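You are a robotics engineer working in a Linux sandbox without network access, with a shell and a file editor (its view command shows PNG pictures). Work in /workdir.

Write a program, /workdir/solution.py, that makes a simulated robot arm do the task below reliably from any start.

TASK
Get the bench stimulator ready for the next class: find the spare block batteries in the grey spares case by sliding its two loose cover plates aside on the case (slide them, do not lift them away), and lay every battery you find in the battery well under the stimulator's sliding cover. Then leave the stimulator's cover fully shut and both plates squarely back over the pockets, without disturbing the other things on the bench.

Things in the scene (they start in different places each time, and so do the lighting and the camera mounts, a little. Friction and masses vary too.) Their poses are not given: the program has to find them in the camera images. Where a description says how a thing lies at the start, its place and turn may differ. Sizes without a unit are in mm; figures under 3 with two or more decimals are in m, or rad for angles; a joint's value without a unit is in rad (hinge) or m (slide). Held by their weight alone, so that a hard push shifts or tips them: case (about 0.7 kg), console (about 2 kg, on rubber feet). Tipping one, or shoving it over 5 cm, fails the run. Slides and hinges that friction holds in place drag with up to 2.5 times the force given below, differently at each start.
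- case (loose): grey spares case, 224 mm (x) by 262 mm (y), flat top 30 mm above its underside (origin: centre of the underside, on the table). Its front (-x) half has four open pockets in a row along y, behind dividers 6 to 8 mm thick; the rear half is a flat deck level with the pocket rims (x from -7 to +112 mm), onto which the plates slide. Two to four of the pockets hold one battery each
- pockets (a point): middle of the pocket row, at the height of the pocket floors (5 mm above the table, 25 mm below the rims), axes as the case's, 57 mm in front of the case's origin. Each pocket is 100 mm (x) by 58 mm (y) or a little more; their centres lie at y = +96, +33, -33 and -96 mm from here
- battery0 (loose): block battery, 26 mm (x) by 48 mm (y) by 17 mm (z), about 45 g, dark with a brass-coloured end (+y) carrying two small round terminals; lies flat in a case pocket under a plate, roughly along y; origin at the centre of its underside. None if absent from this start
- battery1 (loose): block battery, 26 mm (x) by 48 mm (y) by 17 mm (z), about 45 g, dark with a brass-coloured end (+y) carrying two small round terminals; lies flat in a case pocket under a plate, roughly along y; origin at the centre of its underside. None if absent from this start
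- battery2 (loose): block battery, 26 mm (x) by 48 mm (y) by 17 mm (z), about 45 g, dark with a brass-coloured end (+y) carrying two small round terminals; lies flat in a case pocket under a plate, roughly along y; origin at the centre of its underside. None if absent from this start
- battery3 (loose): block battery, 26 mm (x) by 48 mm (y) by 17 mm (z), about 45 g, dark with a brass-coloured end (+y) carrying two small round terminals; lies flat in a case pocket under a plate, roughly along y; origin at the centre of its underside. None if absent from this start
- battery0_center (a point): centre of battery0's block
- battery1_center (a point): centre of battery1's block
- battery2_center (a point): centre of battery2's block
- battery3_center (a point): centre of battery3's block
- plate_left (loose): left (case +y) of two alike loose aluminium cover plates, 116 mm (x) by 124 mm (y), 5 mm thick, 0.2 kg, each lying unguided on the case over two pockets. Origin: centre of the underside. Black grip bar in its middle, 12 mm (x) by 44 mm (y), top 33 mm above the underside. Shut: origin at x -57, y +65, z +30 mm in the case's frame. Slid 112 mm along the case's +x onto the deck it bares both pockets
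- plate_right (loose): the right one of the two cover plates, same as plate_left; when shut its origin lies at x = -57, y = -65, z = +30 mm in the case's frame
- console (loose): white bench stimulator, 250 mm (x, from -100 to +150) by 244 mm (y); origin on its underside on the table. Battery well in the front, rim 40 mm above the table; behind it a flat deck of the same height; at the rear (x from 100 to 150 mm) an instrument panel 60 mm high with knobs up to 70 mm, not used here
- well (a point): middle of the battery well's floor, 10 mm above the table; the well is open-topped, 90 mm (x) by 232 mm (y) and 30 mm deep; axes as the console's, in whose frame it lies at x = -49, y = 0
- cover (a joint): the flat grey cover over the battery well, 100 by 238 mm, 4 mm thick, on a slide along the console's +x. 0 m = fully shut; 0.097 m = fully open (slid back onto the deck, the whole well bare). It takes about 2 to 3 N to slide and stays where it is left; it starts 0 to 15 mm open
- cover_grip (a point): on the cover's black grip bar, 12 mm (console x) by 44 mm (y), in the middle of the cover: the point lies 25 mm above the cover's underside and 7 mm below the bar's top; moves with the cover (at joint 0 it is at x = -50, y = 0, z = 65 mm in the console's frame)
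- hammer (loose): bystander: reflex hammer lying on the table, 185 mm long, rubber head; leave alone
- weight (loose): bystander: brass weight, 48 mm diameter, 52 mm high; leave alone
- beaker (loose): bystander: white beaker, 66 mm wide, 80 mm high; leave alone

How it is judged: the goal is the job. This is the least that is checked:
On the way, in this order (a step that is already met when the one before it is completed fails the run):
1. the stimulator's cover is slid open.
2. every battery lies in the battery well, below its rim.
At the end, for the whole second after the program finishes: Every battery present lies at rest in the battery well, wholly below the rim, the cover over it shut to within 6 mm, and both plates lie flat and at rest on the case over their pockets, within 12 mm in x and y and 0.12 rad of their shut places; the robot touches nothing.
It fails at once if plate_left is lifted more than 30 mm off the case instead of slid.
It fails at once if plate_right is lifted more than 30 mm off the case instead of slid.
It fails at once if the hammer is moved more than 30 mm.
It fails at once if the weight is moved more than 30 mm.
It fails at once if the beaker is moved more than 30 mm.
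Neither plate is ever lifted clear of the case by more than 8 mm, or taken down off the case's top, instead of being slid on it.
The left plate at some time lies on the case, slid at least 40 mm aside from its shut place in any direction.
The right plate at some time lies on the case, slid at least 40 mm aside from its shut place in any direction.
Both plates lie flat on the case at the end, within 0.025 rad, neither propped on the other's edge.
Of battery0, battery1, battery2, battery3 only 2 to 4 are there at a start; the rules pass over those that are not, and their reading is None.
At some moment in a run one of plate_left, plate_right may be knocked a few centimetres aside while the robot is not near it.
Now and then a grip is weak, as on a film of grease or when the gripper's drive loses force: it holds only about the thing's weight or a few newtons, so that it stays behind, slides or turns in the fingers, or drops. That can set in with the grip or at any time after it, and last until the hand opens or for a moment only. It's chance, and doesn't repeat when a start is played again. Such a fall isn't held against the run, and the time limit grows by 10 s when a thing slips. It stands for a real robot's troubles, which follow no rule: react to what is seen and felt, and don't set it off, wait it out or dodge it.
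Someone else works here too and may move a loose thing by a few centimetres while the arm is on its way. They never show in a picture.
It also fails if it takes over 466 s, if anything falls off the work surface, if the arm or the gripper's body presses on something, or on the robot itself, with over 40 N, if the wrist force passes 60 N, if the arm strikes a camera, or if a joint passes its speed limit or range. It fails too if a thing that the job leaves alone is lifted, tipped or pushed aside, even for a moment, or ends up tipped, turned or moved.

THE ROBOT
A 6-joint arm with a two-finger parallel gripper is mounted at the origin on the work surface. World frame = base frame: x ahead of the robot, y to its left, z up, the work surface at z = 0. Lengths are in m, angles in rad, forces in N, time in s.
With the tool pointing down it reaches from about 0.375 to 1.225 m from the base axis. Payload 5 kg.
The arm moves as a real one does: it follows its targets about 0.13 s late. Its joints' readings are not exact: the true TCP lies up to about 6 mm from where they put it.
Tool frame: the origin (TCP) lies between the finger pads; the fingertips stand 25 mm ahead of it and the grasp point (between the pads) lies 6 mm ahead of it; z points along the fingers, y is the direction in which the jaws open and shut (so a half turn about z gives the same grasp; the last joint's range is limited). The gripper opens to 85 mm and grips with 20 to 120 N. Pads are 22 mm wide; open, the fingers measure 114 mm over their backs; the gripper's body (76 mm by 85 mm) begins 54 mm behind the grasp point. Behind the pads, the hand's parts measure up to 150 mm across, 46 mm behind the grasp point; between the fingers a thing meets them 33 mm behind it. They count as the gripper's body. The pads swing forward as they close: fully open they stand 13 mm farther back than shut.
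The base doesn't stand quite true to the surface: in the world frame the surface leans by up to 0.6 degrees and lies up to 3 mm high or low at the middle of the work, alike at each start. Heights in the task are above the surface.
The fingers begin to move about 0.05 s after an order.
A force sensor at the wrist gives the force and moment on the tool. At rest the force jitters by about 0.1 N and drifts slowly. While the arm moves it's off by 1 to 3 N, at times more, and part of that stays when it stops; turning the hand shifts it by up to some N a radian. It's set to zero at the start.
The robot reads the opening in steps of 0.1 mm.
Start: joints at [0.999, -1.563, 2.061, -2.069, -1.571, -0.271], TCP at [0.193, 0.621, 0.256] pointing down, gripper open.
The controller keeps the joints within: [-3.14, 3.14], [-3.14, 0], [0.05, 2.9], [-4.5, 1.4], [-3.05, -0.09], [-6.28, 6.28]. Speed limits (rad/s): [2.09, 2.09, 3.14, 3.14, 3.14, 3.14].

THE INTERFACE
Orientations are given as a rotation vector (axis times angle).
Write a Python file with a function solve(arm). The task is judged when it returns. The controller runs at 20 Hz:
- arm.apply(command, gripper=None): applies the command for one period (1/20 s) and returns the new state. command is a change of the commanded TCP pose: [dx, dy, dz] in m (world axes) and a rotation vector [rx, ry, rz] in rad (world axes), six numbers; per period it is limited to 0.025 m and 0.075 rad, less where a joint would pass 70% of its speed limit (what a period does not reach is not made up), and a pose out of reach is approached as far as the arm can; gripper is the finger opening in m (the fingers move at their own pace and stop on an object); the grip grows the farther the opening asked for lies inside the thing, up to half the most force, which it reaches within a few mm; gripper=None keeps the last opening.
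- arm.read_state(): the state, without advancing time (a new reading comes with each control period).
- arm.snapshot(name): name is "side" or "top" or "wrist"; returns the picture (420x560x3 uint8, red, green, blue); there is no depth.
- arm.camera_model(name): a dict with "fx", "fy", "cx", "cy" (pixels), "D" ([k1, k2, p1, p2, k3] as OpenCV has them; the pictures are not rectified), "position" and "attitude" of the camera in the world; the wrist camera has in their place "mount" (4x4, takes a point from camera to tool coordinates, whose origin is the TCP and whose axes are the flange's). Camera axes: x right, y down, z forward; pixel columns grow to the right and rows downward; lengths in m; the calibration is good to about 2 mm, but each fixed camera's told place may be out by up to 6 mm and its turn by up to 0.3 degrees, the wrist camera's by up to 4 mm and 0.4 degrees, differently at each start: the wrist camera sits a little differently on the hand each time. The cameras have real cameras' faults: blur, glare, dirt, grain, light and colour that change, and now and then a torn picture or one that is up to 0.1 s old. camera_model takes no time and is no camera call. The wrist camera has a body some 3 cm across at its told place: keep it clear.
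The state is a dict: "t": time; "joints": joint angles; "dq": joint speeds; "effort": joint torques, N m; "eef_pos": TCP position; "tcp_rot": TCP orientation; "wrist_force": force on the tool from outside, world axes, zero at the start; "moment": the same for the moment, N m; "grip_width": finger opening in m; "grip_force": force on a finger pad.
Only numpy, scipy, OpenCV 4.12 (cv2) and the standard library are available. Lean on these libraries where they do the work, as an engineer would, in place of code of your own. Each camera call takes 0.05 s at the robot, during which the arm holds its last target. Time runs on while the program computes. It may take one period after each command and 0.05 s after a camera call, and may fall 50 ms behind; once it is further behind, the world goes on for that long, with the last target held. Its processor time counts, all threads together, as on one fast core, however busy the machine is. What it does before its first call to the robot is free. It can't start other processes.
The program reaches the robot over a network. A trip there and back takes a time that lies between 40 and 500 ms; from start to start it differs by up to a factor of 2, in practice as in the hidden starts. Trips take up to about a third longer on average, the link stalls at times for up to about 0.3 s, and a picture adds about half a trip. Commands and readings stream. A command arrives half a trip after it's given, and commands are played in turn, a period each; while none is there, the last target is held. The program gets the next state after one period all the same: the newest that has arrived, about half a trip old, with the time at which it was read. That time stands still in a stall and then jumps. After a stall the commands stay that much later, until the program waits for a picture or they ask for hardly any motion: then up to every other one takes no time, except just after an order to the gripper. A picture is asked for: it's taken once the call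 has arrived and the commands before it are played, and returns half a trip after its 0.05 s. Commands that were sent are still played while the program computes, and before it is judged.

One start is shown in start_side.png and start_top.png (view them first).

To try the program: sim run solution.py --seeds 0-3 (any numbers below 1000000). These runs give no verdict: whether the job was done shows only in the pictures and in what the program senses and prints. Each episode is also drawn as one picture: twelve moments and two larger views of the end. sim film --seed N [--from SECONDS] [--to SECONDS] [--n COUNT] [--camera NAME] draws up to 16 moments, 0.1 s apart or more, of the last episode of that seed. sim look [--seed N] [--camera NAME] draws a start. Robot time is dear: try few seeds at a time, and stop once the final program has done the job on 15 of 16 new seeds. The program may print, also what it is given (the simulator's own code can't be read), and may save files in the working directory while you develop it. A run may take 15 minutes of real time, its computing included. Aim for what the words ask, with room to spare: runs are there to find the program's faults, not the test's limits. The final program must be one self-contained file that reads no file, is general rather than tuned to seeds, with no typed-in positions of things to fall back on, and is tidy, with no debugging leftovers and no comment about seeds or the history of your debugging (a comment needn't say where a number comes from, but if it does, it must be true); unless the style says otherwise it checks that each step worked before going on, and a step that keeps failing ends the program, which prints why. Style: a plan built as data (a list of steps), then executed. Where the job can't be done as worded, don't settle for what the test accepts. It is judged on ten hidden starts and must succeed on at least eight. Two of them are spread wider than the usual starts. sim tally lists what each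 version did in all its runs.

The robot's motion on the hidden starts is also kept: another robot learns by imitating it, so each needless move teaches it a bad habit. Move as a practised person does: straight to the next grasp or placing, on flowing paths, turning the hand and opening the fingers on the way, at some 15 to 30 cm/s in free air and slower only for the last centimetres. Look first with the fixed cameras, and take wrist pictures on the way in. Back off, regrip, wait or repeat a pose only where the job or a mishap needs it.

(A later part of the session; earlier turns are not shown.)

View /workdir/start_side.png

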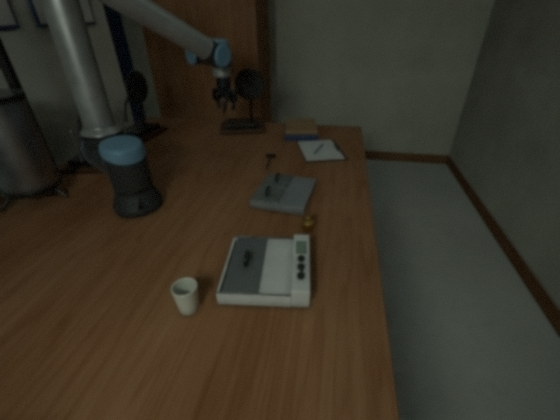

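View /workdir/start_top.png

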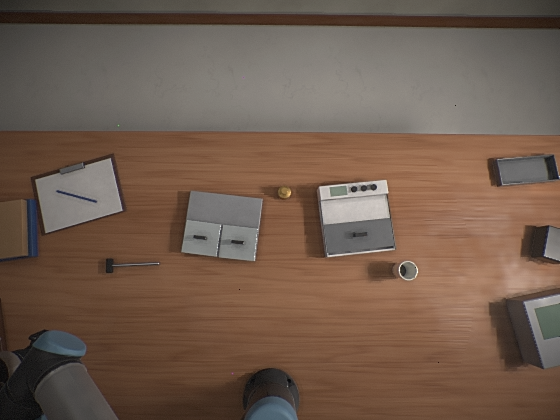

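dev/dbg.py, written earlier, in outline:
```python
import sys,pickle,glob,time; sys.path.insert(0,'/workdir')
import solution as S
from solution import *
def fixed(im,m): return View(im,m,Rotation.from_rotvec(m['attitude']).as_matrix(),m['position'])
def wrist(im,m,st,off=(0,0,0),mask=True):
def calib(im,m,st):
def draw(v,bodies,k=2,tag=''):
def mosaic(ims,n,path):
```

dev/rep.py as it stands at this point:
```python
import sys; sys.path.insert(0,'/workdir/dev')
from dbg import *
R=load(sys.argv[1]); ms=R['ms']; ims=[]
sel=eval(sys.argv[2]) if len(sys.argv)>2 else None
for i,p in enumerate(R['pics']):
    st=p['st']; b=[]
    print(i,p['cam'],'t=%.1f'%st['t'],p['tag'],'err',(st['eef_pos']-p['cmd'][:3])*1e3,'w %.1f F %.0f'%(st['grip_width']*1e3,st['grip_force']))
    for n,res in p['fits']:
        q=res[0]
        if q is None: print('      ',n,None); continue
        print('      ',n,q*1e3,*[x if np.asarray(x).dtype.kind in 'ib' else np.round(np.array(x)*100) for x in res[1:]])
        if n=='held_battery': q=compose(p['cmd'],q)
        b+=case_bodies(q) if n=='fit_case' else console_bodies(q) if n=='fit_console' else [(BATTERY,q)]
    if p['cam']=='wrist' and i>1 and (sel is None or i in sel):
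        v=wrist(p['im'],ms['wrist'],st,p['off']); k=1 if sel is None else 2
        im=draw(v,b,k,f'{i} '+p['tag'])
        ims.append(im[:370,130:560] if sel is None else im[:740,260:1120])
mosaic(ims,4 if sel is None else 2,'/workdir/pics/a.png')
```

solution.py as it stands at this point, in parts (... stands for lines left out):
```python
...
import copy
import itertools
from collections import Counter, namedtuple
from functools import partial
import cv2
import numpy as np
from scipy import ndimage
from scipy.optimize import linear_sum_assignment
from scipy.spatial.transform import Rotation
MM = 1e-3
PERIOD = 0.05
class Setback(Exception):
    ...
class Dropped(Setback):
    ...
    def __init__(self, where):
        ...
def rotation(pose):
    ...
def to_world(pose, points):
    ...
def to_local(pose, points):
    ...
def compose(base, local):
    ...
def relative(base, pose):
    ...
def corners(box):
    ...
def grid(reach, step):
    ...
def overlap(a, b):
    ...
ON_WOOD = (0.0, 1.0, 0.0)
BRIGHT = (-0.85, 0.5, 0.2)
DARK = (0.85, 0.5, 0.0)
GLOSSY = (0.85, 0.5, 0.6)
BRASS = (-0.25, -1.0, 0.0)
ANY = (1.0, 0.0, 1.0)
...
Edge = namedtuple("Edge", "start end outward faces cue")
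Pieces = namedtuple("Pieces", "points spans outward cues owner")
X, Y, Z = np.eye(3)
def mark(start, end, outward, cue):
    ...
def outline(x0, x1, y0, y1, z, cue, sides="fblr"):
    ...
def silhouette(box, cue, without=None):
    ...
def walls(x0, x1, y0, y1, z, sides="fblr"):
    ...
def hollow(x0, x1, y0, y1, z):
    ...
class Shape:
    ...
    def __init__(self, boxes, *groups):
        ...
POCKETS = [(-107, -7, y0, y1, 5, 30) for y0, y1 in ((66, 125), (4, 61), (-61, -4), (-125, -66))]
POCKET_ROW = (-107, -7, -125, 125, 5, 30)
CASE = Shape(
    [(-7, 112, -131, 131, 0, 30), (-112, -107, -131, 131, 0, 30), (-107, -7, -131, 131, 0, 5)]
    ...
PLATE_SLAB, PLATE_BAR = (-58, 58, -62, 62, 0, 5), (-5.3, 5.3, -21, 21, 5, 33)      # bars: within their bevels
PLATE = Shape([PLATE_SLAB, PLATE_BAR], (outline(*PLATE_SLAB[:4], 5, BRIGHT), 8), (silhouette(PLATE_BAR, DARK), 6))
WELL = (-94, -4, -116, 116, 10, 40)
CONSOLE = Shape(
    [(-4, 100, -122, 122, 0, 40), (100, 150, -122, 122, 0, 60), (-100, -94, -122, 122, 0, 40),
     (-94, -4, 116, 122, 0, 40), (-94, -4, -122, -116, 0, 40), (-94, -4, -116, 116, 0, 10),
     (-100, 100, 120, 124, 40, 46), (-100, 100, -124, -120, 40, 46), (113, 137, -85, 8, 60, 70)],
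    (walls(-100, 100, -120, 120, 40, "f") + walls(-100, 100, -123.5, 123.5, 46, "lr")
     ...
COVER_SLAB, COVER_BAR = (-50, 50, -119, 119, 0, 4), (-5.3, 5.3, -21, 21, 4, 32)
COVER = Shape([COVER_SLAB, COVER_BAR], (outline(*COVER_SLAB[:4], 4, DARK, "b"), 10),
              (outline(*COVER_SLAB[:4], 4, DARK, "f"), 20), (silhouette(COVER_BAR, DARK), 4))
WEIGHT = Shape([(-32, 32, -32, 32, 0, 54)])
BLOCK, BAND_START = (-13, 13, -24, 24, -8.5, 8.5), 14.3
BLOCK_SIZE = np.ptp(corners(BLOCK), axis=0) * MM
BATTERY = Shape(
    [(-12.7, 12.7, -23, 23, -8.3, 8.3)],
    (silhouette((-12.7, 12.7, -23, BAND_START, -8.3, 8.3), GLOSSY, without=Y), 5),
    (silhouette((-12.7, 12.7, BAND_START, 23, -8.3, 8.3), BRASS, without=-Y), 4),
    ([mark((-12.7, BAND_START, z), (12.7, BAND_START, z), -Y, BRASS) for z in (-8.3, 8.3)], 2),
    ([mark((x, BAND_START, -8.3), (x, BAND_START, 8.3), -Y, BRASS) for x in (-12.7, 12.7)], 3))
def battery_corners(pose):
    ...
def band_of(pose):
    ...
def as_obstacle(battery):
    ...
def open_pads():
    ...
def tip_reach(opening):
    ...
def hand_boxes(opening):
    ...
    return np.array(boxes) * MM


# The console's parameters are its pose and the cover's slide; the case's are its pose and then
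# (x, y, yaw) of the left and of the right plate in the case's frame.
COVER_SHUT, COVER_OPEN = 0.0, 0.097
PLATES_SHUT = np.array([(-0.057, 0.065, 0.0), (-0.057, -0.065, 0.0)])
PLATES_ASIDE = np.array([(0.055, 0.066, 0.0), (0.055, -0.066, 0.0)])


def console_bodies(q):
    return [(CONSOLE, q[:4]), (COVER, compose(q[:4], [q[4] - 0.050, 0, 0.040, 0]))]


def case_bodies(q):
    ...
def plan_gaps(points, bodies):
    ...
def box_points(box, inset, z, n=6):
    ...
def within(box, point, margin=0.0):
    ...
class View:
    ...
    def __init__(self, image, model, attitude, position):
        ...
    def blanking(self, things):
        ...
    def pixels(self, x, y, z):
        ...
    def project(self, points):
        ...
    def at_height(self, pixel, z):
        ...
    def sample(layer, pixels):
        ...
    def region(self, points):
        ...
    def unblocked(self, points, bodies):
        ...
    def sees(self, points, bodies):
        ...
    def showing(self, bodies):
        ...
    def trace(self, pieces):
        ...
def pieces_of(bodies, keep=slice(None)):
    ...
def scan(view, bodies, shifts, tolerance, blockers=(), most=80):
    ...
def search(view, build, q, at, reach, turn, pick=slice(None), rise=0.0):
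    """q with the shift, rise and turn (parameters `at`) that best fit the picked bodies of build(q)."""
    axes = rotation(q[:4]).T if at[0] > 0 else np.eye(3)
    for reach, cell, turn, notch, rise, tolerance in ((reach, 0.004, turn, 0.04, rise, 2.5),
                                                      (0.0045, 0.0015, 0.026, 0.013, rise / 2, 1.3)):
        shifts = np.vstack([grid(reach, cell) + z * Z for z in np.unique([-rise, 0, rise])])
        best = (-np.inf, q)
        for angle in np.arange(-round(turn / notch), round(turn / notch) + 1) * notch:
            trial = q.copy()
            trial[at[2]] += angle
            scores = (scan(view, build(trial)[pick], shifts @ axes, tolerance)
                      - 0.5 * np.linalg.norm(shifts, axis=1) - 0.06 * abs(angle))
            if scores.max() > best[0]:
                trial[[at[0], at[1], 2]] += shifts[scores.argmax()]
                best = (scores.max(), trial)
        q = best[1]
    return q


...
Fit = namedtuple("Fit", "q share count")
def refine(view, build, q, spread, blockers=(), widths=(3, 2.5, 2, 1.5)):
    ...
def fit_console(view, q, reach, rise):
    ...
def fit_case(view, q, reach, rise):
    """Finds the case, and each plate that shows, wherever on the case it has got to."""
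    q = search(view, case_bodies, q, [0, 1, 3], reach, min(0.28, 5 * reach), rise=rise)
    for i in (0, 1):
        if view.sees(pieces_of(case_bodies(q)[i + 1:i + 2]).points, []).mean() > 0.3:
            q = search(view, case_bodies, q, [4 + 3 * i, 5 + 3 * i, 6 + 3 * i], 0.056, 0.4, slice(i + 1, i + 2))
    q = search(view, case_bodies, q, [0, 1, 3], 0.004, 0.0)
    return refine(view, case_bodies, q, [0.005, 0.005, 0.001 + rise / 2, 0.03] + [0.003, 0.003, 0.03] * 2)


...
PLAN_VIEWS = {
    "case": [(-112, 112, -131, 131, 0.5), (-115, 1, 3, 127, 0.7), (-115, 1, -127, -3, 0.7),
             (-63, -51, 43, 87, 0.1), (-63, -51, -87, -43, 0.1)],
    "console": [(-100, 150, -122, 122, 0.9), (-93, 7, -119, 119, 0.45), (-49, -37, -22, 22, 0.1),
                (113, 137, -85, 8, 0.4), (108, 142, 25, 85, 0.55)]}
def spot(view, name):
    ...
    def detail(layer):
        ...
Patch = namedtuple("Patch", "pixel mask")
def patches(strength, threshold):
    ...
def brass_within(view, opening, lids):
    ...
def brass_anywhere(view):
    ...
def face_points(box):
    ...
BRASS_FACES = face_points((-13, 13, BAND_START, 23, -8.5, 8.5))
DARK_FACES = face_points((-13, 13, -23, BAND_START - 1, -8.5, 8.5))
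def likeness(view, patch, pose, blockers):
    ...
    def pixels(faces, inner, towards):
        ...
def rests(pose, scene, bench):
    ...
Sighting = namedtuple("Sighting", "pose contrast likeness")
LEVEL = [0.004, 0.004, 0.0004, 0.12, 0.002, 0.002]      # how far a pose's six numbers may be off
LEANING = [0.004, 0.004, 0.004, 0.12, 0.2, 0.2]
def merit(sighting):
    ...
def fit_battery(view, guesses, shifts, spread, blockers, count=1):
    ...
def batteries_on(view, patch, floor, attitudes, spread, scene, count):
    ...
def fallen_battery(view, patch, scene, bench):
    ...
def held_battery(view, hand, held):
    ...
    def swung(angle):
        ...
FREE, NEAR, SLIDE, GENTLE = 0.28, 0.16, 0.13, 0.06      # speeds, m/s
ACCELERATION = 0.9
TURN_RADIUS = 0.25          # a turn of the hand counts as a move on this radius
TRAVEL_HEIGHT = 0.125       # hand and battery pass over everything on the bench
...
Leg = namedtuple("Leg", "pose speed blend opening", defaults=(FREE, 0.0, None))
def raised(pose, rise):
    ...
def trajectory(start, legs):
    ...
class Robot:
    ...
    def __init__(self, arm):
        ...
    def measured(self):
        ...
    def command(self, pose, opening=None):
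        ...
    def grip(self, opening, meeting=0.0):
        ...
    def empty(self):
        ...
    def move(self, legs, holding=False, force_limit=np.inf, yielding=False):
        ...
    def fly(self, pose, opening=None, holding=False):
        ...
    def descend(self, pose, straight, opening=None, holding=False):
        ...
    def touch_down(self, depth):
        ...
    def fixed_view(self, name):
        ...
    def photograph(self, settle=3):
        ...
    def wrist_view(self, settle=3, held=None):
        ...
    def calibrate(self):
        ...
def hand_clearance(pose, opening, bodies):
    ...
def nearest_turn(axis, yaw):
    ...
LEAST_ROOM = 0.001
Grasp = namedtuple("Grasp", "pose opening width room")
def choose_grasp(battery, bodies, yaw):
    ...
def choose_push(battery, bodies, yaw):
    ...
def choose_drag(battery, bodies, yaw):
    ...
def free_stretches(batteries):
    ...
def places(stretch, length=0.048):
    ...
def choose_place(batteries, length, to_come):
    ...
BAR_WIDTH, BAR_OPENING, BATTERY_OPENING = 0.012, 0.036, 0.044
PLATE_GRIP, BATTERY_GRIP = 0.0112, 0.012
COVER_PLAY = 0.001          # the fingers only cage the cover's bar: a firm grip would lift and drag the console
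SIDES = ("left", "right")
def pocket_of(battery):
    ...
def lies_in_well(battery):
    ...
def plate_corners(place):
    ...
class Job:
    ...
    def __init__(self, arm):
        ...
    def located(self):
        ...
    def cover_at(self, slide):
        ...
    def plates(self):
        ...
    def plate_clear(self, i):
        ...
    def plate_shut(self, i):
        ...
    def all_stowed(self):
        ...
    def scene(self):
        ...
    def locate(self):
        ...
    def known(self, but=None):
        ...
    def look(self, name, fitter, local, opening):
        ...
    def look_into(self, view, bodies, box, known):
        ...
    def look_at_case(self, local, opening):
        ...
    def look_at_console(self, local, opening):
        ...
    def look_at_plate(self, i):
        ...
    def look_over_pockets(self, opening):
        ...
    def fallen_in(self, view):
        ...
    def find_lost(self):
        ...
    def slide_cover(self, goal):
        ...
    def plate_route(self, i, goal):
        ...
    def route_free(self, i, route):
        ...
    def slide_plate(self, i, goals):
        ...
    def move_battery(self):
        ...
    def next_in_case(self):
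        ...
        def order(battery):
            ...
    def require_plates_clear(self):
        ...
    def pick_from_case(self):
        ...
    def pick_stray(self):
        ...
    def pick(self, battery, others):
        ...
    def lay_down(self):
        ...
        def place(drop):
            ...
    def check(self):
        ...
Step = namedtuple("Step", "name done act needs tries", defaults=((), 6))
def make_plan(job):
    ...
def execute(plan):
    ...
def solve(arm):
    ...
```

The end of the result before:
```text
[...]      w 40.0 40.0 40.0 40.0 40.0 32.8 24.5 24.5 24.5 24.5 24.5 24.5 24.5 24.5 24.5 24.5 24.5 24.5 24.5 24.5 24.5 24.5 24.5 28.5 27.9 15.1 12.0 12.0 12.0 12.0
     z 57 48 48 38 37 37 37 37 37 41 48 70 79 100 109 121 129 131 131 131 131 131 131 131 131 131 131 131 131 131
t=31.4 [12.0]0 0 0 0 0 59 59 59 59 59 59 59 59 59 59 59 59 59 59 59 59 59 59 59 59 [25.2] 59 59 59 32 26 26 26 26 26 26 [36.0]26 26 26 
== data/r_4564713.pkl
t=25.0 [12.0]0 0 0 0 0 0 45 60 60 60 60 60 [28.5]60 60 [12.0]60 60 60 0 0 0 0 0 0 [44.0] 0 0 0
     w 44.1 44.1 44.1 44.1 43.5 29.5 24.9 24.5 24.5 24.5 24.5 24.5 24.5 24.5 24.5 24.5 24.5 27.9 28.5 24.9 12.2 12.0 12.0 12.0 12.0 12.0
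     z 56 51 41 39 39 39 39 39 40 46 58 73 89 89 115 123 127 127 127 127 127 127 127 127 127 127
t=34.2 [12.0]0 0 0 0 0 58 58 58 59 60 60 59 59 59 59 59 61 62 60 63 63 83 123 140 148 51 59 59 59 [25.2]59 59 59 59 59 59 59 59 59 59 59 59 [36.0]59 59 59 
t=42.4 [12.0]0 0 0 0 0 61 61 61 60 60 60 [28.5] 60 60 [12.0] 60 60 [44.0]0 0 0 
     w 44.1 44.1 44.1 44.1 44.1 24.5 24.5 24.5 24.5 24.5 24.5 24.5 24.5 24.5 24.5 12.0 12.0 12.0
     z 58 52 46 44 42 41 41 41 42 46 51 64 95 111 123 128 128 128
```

```bash
cd /workdir && cat > dev/t11.py <<'E'
import sys; sys.path.insert(0,'/workdir/dev')
from dbg import *
for f in glob.glob('data/old/r_*.pkl')+glob.glob('data/r_*.pkl'):
    R=load(f)
    for p in R['pics']:
        if p.get('known') and p.get('case') is not None:
            print(f,[tuple(np.round(relative(p['case'][:4],b)[[0,1,3]]*1e3).astype(int).tolist()) for b in p['known']]); break
E
python3 dev/t11.py; python3 dev/rep.py 4539531 | tail -42
```

```text
data/old/r_4164695.pkl [(-64, 33, -193)]
data/old/r_4266261.pkl [(-57, -35, 3), (-65, -96, -271)]
data/old/r_4564713.pkl [(-49, 32, 2)]
data/old/r_4300323.pkl [(-51, 34, 148)]
data/old/r_4516222.pkl [(-64, 32, -198)]
data/r_4564713.pkl [(-49, 32, 4)]
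data/r_4508236.pkl [(-49, 33, 64)]
data/r_4392581.pkl [(-48, 33, -175)]
data/r_4539531.pkl [(-51, 34, 90)]
       fit_case [ 553.4 -272.9    4.7  -72.3   56.    65.6   -0.9  -56.1  -64.9   -3.8] [87. 83. 91.] [86 46 79]
       battery_at [ 505.1 -235.7   18.2   17.3   -0.    -0.1] 55.0 98.0
6 wrist t=20.0 lay the batteries in the well err [ 0. -0.  0.] w 44.1 F 0
       fit_case [ 553.3 -271.6    4.7  -72.8   56.9   65.9   -1.7   53.6  -66.7   -0.5] [ 82. 100.  95.] [125  72  82]
       battery_at [ 505.2 -234.6   18.2   13.    -0.    -0. ] 58.0 94.0
       battery_at [ 496.1 -171.5   18.2 -165.7   -0.     0. ] 54.0 97.0
7 wrist t=21.5 lay the batteries in the well err [-0. -0.  0.] w 44.1 F 0
       fit_case [ 554.4 -271.4    4.4  -73.9   56.4   65.4   -6.5   53.3  -66.3   -4.3] [90. 93. 97.] [136  88  35]
       battery_at [ 497.2 -171.5   17.9 -166.4   -0.    -0. ] 58.0 94.0
       battery_at [ 506.1 -234.2   17.9   35.    -0.     0. ] 48.0 97.0
8 wrist t=26.3 lay the batteries in the well err [-0. -0. -0.] w 12.0 F 0
       fit_console [ 533.4   89.     6.6 -153.5   96.8] [87. 95.] [119  40]
9 wrist t=27.7 lay the batteries in the well err [ 0.  0. -0.] w 44.1 F 0
       fallen_battery [ 504.3   34.    25.  -186.7    0.     0. ] 53.0 91.0
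10 wrist t=30.1 lay the batteries in the well err [-0.  0. -0.] w 44.1 F 0
       fit_case [ 554.1 -272.6    4.3  -74.6   56.6   65.7   -5.8   53.3  -66.3   -1.2] [ 96.  96. 100.] [133  69   4]
       battery_at [ 496.8 -172.6   17.7 -192.8    0.     0. ] 53.0 97.0
11 wrist t=34.4 lay the batteries in the well err [-0. -0. -0.] w 24.5 F 59
       fit_console [ 533.5   89.1    6.6 -152.5   96.8] [92. 97.] [119  38]
       held_battery [  0.   0. -19.  -0.   0.   0.] False
12 wrist t=37.6 shut the cover err [-0.  0. -0.] w 36.0 F 0
       fit_console [ 534.    88.9    6.3 -152.4   96.3] [93. 82.] [100  72]
       battery_at [ 494.4  157.1   24.7 -129.9   -0.     0. ] 62.0 92.0
       battery_at [ 504.6   33.4   24.8 -174.7   -0.    -0. ] 52.0 98.0
13 wrist t=41.1 shut the cover err [ 0.  0. -0.] w 36.0 F 0
       fit_console [ 533.8   88.4    6.2 -151.8   -0. ] [100.  91.] [22 58]
14 wrist t=43.8 slide the left plate back err [-0.  0. -0.] w 36.0 F 0
       fit_case [ 555.2 -272.1    4.1  -71.3   56.1   65.2   -6.7   53.   -66.9   -9.9] [ 96.  86. 100.] [140  80  16]
15 wrist t=48.7 slide the right plate back err [-0.  0. -0.] w 36.0 F 0
       fit_case [ 555.  -271.9    4.2  -73.7  -51.4   57.4    1.9   53.1  -66.8   -0.4] [98. 42. 87.] [87 50 79]
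16 wrist t=53.2 check the plates err [ 0. -0.  0.] w 36.0 F 0
       fit_case [ 554.5 -271.2    5.1  -80.1  -54.1   82.6   -7.1  -55.9  -64.9    4.6] [100.  49.  99.] [77 68 79]
17 wrist t=54.2 check the plates err [ 0. -0.  0.] w 36.0 F 0
       fit_case [ 554.3 -271.1    5.4  -80.1  -54.1   78.6    4.5  -55.5  -65.1    4.2] [100.  49.  99.] [78 69 79]
18 wrist t=55.1 check the plates err [ 0.  0. -0.] w 36.0 F 0
       fit_case [ 554.1 -271.     5.6  -79.5  -53.8   78.7    3.5  -55.4  -65.3    3.1] [100.  50.  99.] [78 70 79]
19 wrist t=56.1 check the plates err [ 0.  0. -0.] w 36.0 F 0
       fit_case [ 554.1 -271.     5.7  -79.4  -53.8   78.7    4.2  -55.4  -65.2    2.5] [100.  47.  99.] [78 70 79]
20 wrist t=56.9 check the plates err [ 0.  0. -0.] w 36.0 F 0
       fit_case [ 554.1 -271.     5.7  -79.4  -53.8   78.7    2.8  -55.4  -65.3    2.5] [100.  49.  99.] [78 70 80]
21 wrist t=57.8 check the plates err [ 0.  0. -0.] w 36.0 F 0
       fit_case [ 554.  -270.9    5.8  -79.5  -53.7   78.6    4.3  -55.3  -65.3    2.9] [100.  49.  99.] [78 70 80]
```

```bash
cd /workdir && python3 - <<'E'
import sys; sys.path.insert(0,'/workdir/dev')
from dbg import *
R=load('4539531'); ims=[]
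for i in (15,16):
    p=R['pics'][i]; v=wrist(p['im'],R['ms']['wrist'],p['st'],p['off'])
    ims.append(draw(v,case_bodies(p['fits'][0][1][0]),1.6,str(i)))
mosaic(ims,2,'pics/a.png')
E
```

View /workdir/pics/a.png

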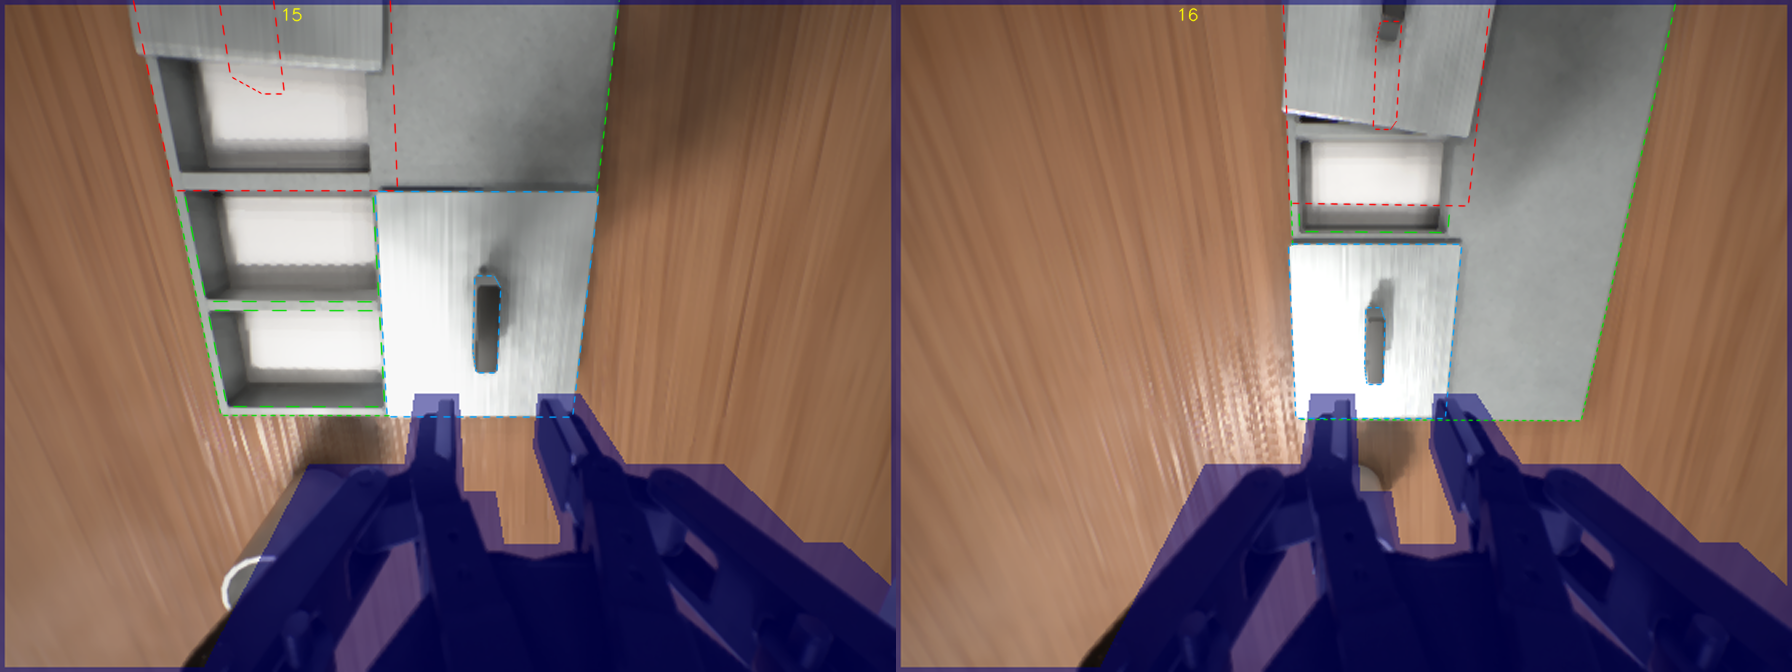

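```bash
cd /workdir && cat > dev/t12.py <<'E'
import sys; sys.path.insert(0,'/workdir/dev')
from dbg import *
for f in sys.argv[1:]:
    R=load(f); print(f)
    for p in R['pics']:
        if p.get('case') is None: continue
        for n,res in p['fits']:
            if n=='fit_case':
                d=(res[0][4:]-p['case'][4:]).reshape(2,3)*1e3
                if (np.abs(d[:,:2])>7).any(): print('   t=%.1f'%p['st']['t'],p['tag'],'from',p['case'][4:]*1e3,'d',d.ravel(),np.round(res[1]*100),res[2])
E
python3 dev/t12.py data/old/r_*.pkl data/r_*.pkl; sim --help; sim run --help
```

```text
data/old/r_4164695.pkl
data/old/r_4207229.pkl
data/old/r_4266261.pkl
   t=41.3 lay the batteries in the well from [ 57.9  67.   -2.8  55.8 -66.2   0.9] d [-0.3  2.8 39.8 42.5 12.  41.1] [ 90. 100.  86.] [122  27  79]
data/old/r_4296242.pkl
   t=61.3 lay the batteries in the well from [-56.8  66.2   5.4  52.7 -66.6   0.1] d [ -0.5   0.    5.7  18.4 -34.6   5.1] [ 89. 100.  80.] [101  24  83]
data/old/r_4300323.pkl
   t=50.0 lay the batteries in the well from [ 57.2  65.4  -5.2  54.5 -66.5  -3.7] d [ -2.1   8.5 -89.    0.    0.    0. ] [74. 87.  0.] [113  76   6]
   t=60.1 lay the batteries in the well from [ 55.1  73.9 -94.2  54.5 -66.5  -3.7] d [   0.2   -0.1   -1.8  -33.8   19.3 -100.5] [78. 86. 64.] [112  88  45]
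data/old/r_4516222.pkl
data/old/r_4564713.pkl
   t=17.3 slide the right plate aside from [ 55.   66.    0.  -54.  -67.1   9.9] d [ 40.5  -3.2 -18.1   0.7   2.2 -17.7] [90. 71. 95.] [96 45 79]
data/r_4392581.pkl
   t=17.3 slide the right plate aside from [ 55.   66.    0.  -57.9 -66.2  -5. ] d [22.1  4.5 -6.3  0.7  0.4  1.2] [89. 69. 79.] [90 39 80]
   t=22.4 lay the batteries in the well from [ 77.1  70.5  -6.3  55.  -66.    0. ] d [-28.7  -9.7   8.   -2.5  -0.6  -0.7] [74. 46. 84.] [136  72  82]
   t=24.2 lay the batteries in the well from [ 77.1  70.5  -6.3  52.5 -66.6  -0.7] d [-27.9  -9.    8.5  -0.4  -0.   -0.7] [80. 36. 87.] [129  70  67]
data/r_4508236.pkl
   t=61.1 lay the batteries in the well from [ 55.6  65.9   0.7  52.9 -66.6  -2.7] d [ -0.5   0.9 -35.1 -18.4   7.9 -68.3] [ 52. 100.  84.] [136  88  50]
   t=62.3 lay the batteries in the well from [ 55.6  65.9   0.7  52.9 -66.6  -2.7] d [ -0.4   0.3 -34.8 -18.2   7.1 -68. ] [ 54. 100.  82.] [138  88  51]
   t=64.0 lay the batteries in the well from [ 55.6  65.9   0.7  52.9 -66.6  -2.7] d [ -0.5   4.6 -36.5 -18.3  11.3 -71.6] [ 95. 100.  85.] [152  88  60]
data/r_4539531.pkl
   t=48.7 slide the right plate back from [-57.   65.    0.   53.3 -66.3  -4.3] d [ 5.6 -7.6  1.9 -0.2 -0.5  4. ] [98. 42. 87.] [87 50 79]
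   t=53.2 check the plates from [-57.  65.   0. -57. -65.   0.] d [ 2.9 17.6 -7.1  1.1  0.1  4.6] [100.  49.  99.] [77 68 79]
   t=54.2 check the plates from [-57.   65.    0.  -55.9 -64.9   4.6] d [ 2.9 13.6  4.5  0.4 -0.2 -0.4] [100.  49.  99.] [78 69 79]
   t=55.1 check the plates from [-57.   65.    0.  -55.5 -65.1   4.2] d [ 3.2 13.7  3.5  0.1 -0.2 -1.1] [100.  50.  99.] [78 70 79]
   t=56.1 check the plates from [-57.   65.    0.  -55.4 -65.3   3.1] d [ 3.2 13.7  4.2  0.   0.  -0.6] [100.  47.  99.] [78 70 79]
   t=56.9 check the plates from [-57.   65.    0.  -55.4 -65.2   2.5] d [ 3.2 13.7  2.8  0.1 -0.1 -0. ] [100.  49.  99.] [78 70 80]
   t=57.8 check the plates from [-57.   65.    0.  -55.4 -65.3   2.5] d [ 3.3 13.6  4.3  0.  -0.1  0.4] [100.  49.  99.] [78 70 80]
data/r_4564713.pkl
   t=17.3 slide the right plate aside from [ 55.   66.    0.  -54.  -67.1   9.9] d [ 40.   -3.1 -15.1   0.7   2.2 -17.5] [90. 67. 95.] [96 45 79]
   t=48.6 lay the batteries in the well from [ 98.5  62.6 -23.7  53.9 -65.3  -2. ] d [  -0.2   -0.7   -3.3   12.7   -6.5 -217.2] [14.  4. 20.] [121  28  88]
   t=49.4 lay the batteries in the well from [ 98.5  62.6 -23.7  53.9 -65.3  -2. ] d [  -0.5   -0.8   -4.9   12.8   -6.6 -222.1] [14.  3. 20.] [120  29  88]
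   t=51.0 lay the batteries in the well from [ 98.5  62.6 -23.7  53.9 -65.3  -2. ] d [14.3  4.3 97.1 -3.8  6.3 -9.5] [39. 19. 58.] [236  88  79]
   t=52.6 lay the batteries in the well from [ 98.5  62.6 -23.7  53.9 -65.3  -2. ] d [  -0.2   -0.5   -2.6   14.5   -7.1 -237.7] [13.  4. 20.] [117  28  88]
   t=53.4 lay the batteries in the well from [ 98.5  62.6 -23.7  53.9 -65.3  -2. ] d [  -1.3   -1.    -7.5   12.6   -6.8 -218.8] [14.  3. 20.] [120  29  88]
   t=54.9 lay the batteries in the well from [ 98.5  62.6 -23.7  53.9 -65.3  -2. ] d [14.4  4.4 96.  -3.8  6.3 -9.8] [40. 19. 58.] [236  88  79]
   t=56.6 lay the batteries in the well from [ 98.5  62.6 -23.7  53.9 -65.3  -2. ] d [  -0.    -0.5   -2.1   14.6   -7.2 -238.7] [12.  3. 22.] [120  29  88]
   t=57.5 lay the batteries in the well from [ 98.5  62.6 -23.7  53.9 -65.3  -2. ] d [  -0.3   -0.9   -4.5   12.4   -6.6 -217.5] [15.  3. 20.] [120  29  88]
   t=59.0 lay the batteries in the well from [ 98.5  62.6 -23.7  53.9 -65.3  -2. ] d [14.4  4.3 96.8 -3.8  6.3 -9.7] [39. 19. 58.] [236  88  79]
   t=60.6 lay the batteries in the well from [ 98.5  62.6 -23.7  53.9 -65.3  -2. ] d [  -0.4   -1.2   -6.3   13.    -7.2 -221.6] [15.  3. 19.] [120  29  88]
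   t=61.4 lay the batteries in the well from [ 98.5  62.6 -23.7  53.9 -65.3  -2. ] d [  -1.7   -0.7   -9.4   12.5   -6.7 -217.9] [15.  3. 19.] [120  29  88]
   t=63.1 lay the batteries in the well from [ 98.5  62.6 -23.7  53.9 -65.3  -2. ] d [14.3  4.3 95.9 -3.8  6.3 -9.3] [40. 19. 58.] [237  88  79]
   t=65.6 lay the batteries in the well from [ 98.5  62.6 -23.7  53.9 -65.3  -2. ] d [  -0.    -0.9   -4.3   13.1   -7.  -221.7] [13.  3. 19.] [121  29  88]
   t=67.0 lay the batteries in the well from [ 98.5  62.6 -23.7  53.9 -65.3  -2. ] d [14.3  4.5 96.6 -3.8  6.3 -9.4] [39. 20. 58.] [236  88  79]
   t=68.8 lay the batteries in the well from [ 98.5  62.6 -23.7  53.9 -65.3  -2. ] d [  -0.    -0.3   -1.1   14.9   -7.  -239.4] [11.  3. 19.] [120  29  88]
   t=69.6 lay the batteries in the well from [ 98.5  62.6 -23.7  53.9 -65.3  -2. ] d [  -0.1   -0.8   -3.9   12.5   -6.6 -217.7] [14.  3. 20.] [120  29  88]
   t=71.2 lay the batteries in the well from [ 98.5  62.6 -23.7  53.9 -65.3  -2. ] d [14.3  4.5 95.  -3.8  6.3 -9.3] [39. 20. 58.] [236  88  79]
   t=72.8 lay the batteries in the well from [ 98.5  62.6 -23.7  53.9 -65.3  -2. ] d [  -0.3   -0.6   -3.3   13.3   -6.9 -212.3] [14.  3. 20.] [121  29  88]
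   t=73.6 lay the batteries in the well from [ 98.5  62.6 -23.7  53.9 -65.3  -2. ] d [  -1.1   -1.1   -7.2   13.1   -7.1 -222.4] [13.  3. 18.] [120  29  88]
   t=75.3 lay the batteries in the well from [ 98.5  62.6 -23.7  53.9 -65.3  -2. ] d [14.4  4.3 95.1 -3.8  6.3 -9.9] [39. 20. 58.] [236  88  79]
   t=76.9 lay the batteries in the well from [ 98.5  62.6 -23.7  53.9 -65.3  -2. ] d [  -0.    -0.5   -2.1   12.7   -6.5 -221.6] [14.  3. 19.] [121  29  88]
   t=77.8 lay the batteries in the well from [ 98.5  62.6 -23.7  53.9 -65.3  -2. ] d [  -1.3   -0.9   -7.5   12.6   -6.9 -218.6] [16.  3. 20.] [120  29  88]
   t=79.3 lay the batteries in the well from [ 98.5  62.6 -23.7  53.9 -65.3  -2. ] d [ 14.4   4.2  96.8  -3.7   6.2 -10.5] [40. 22. 58.] [235  88  79]
   t=81.0 lay the batteries in the well from [ 98.5  62.6 -23.7  53.9 -65.3  -2. ] d [  -1.5   -0.7  -10.6   12.4   -6.8 -219.7] [15.  7. 20.] [120  29  88]
   t=81.9 lay the batteries in the well from [ 98.5  62.6 -23.7  53.9 -65.3  -2. ] d [  -1.6   -0.7   -9.2   12.7   -6.7 -218.3] [13.  3. 20.] [120  29  88]
   t=83.4 lay the batteries in the well from [ 98.5  62.6 -23.7  53.9 -65.3  -2. ] d [14.4  4.4 96.6 -3.8  6.3 -9.7] [39. 20. 58.] [236  88  79]
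   t=85.9 lay the batteries in the well from [ 98.5  62.6 -23.7  53.9 -65.3  -2. ] d [  -0.2   -0.8   -3.8   12.5   -6.6 -217.1] [15.  3. 20.] [120  29  88]
   t=87.5 lay the batteries in the well from [ 98.5  62.6 -23.7  53.9 -65.3  -2. ] d [14.4  4.3 97.3 -3.8  6.3 -9.7] [40. 19. 58.] [236  88  79]
   t=89.9 lay the batteries in the well from [ 98.5  62.6 -23.7  53.9 -65.3  -2. ] d [  -0.1   -0.9   -4.2   12.4   -6.8 -218.7] [15.  3. 20.] [120  29  88]
   t=91.4 lay the batteries in the well from [ 98.5  62.6 -23.7  53.9 -65.3  -2. ] d [ 13.7   3.9 104.1  -3.7   6.1 -10.6] [39. 23. 58.] [235  88  79]
usage: sim [-h] {run,look,film,tally} ...

positional arguments:
  {run,look,film,tally}

options:
  -h, --help            show this help message and exit
usage: sim run [-h] [--seeds SEEDS] [--film] program

positional arguments:
  program

options:
  -h, --help     show this help message and exit
  --seeds SEEDS
  --film
```

```bash
cd /workdir && sim film --seed 12 --from 16.8 --to 18.3 --n 16 --camera side; ls *.png | head -30
```

```text
picture: /workdir/pics/part_5_12.png
start_side.png
start_top.png
```

View /workdir/pics/part_5_12.png

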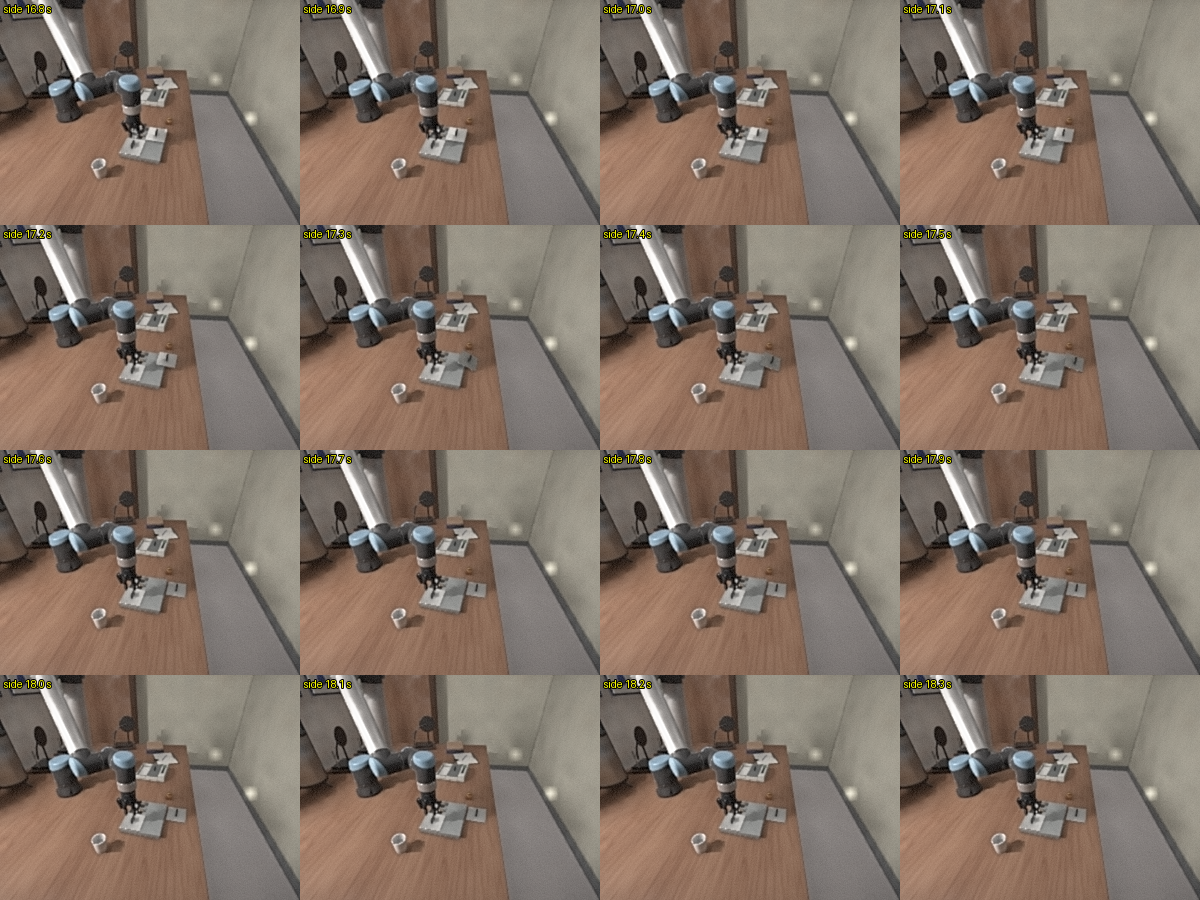

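```bash
cd /workdir && cp solution.py dev/prev.py && cat > dev/e1.py <<'E'
exec(open('/workdir/dev/ed.py').read())
rep("PLATES_ASIDE = np.array([(0.055, 0.066, 0.0), (0.055, -0.066, 0.0)])",
    "PLATES_ASIDE = np.array([(0.048, 0.065, 0.0), (0.048, -0.065, 0.0)])        # no nearer the back edge than need be")
rep("""            scores = (scan(view, build(trial)[pick], shifts @ axes, tolerance)
""","""            bodies = build(trial)
            scores = (scan(view, bodies[pick], shifts @ axes, tolerance, bodies)
""")
rep("0.056, 0.4, slice(i + 1, i + 2))\n    q = search(view, case_bodies, q, [0, 1, 3], 0.004, 0.0)\n",
"""0.072, 0.4, slice(i + 1, i + 2))
    plates = [pose for _, pose in case_bodies(q)[1:]]
    q = search(view, case_bodies, q, [0, 1, 3], 0.008, 0.0, slice(0, 1))
    q[4:] = np.ravel([relative(q[:4], plate)[[0, 1, 3]] for plate in plates])
""")
save()
E
python3 dev/e1.py; cat > dev/t13.py <<'E'
import sys; sys.path.insert(0,'/workdir/dev')
from dbg import *
import prev
cv2.setNumThreads(1)
T=[[],[]];SH=[]
for f in sys.argv[1:]:
    R=load(f); print(f); first=True
    for i,p in enumerate(R['pics'][:26]):
        if p.get('case') is None or p['cam']!='wrist' or not any(n=='fit_case' for n,_ in p['fits']): continue
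        v=wrist(p['im'],R['ms']['wrist'],p['st'],p['off']); r=[]
        for k,fn in enumerate((prev.fit_case,fit_case)):
            t=time.process_time(); r.append(fn(v,p['case'].copy(),.064,.005 if first else 0)); T[k].append(time.process_time()-t)
        first=False
        SH.append((r[0].share[0],r[1].share[0]))
        if np.abs((r[0].q-r[1].q)[:3]).max()>.001 or np.abs(r[0].share-r[1].share).max()>.12 or np.abs((r[0].q-r[1].q)[[4,5,7,8]]).max()>.003:
            print(' ',i,p['tag'],'prior',p['case']*1e3)
            for x in r: print('      ',x.q*1e3,np.round(x.share*100),x.count)
print(np.mean(T,1)*1e3,np.mean(SH,0)*100,len(SH))
E
OMP_NUM_THREADS=1 python3 dev/t13.py data/old/r_4164695.pkl data/old/r_4266261.pkl data/old/r_4296242.pkl data/old/r_4300323.pkl data/old/r_4516222.pkl data/r_4508236.pkl data/r_4539531.pkl data/old/r_4564713.pkl
```

```text
data/old/r_4164695.pkl
data/old/r_4266261.pkl
data/old/r_4296242.pkl
data/old/r_4300323.pkl
data/old/r_4516222.pkl
data/r_4508236.pkl
  9 lay the batteries in the well prior [ 620.6 -283.8    3.4  106.5   55.7   65.7   -5.2   52.9  -66.8    0.7]
       [ 620.5 -283.5    3.5   99.9   56.1   65.4    1.5   52.7  -66.8    0.9] [ 61. 100.  71.] [140  72   7]
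       [ 621.5 -287.7    3.2  106.9   56.2   69.3   -5.5   51.3  -63.4  -14.2] [ 77. 100.  71.] [115  72   7]
  15 lay the batteries in the well prior [ 620.6 -283.8    3.6  105.7   55.6   65.9    0.7   52.9  -66.6   -2.7]
       [ 620.4 -280.4    3.7  107.1   55.1   66.8  -34.4   34.5  -58.7  -71. ] [ 52. 100.  84.] [136  88  50]
       [ 620.9 -283.9    4.   107.8   54.8   70.3  -35.1   34.2  -55.   -72.3] [ 85. 100.  84.] [116  88  50]
  16 lay the batteries in the well prior [ 620.6 -283.8    3.6  105.7   55.6   65.9    0.7   52.9  -66.6   -2.7]
       [ 620.1 -278.9    3.6  106.4   55.2   66.1  -34.    34.7  -59.5  -70.7] [ 54. 100.  82.] [138  88  51]
       [ 620.8 -283.2    3.9  108.3   55.    70.4  -36.    34.3  -55.   -73.2] [ 87. 100.  82.] [117  88  51]
data/r_4539531.pkl
  4 slide the left plate aside prior [ 557.8 -268.1   -0.2  -67.3  -53.8   67.2  -14.1  -58.1  -65.6   -6.4]
       [ 556.  -272.2    3.4  -75.3  -53.9   64.1  -10.8  -58.5  -65.1   -6.1] [ 95.  92. 100.] [66 78 13]
       [ 554.6 -272.1    4.8  -74.1  -52.5   64.4  -10.8  -57.4  -64.1  -13.9] [100.  92. 100.] [85 78 14]
  10 lay the batteries in the well prior [ 554.4 -271.4    4.4  -73.9   56.4   65.4   -6.5   53.3  -66.3   -4.3]
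       [ 554.1 -272.6    4.3  -74.6   56.6   65.7   -5.8   53.3  -66.3   -1.2] [ 96.  96. 100.] [133  69   4]
       [ 551.5 -274.5    4.2 -101.7   57.3   69.3   21.2   57.6  -63.7   25.5] [ 73.  96. 100.] [120  69   4]
  16 check the plates prior [ 555.  -271.9    4.2  -73.7  -57.    65.     0.   -57.   -65.     0. ]
       [ 554.5 -271.2    5.1  -80.1  -54.1   82.6   -7.1  -55.9  -64.9    4.6] [100.  49.  99.] [77 68 79]
       [ 553.9 -270.9    5.8  -78.7  -50.3  124.8 -108.5  -55.4  -65.     3.3] [96. 98. 99.] [100  40  79]
  18 check the plates prior [ 554.3 -271.1    5.4  -80.1  -57.    65.     0.   -55.5  -65.1    4.2]
       [ 554.1 -271.     5.6  -79.5  -53.8   78.7    3.5  -55.4  -65.3    3.1] [100.  50.  99.] [78 70 79]
       [ 554.  -271.     5.8  -78.2  -50.3  124.5 -110.   -55.3  -65.1    2. ] [96. 95. 99.] [102  40  79]
data/old/r_4564713.pkl
[155.  233.1] [88.8 89.7] 67
```

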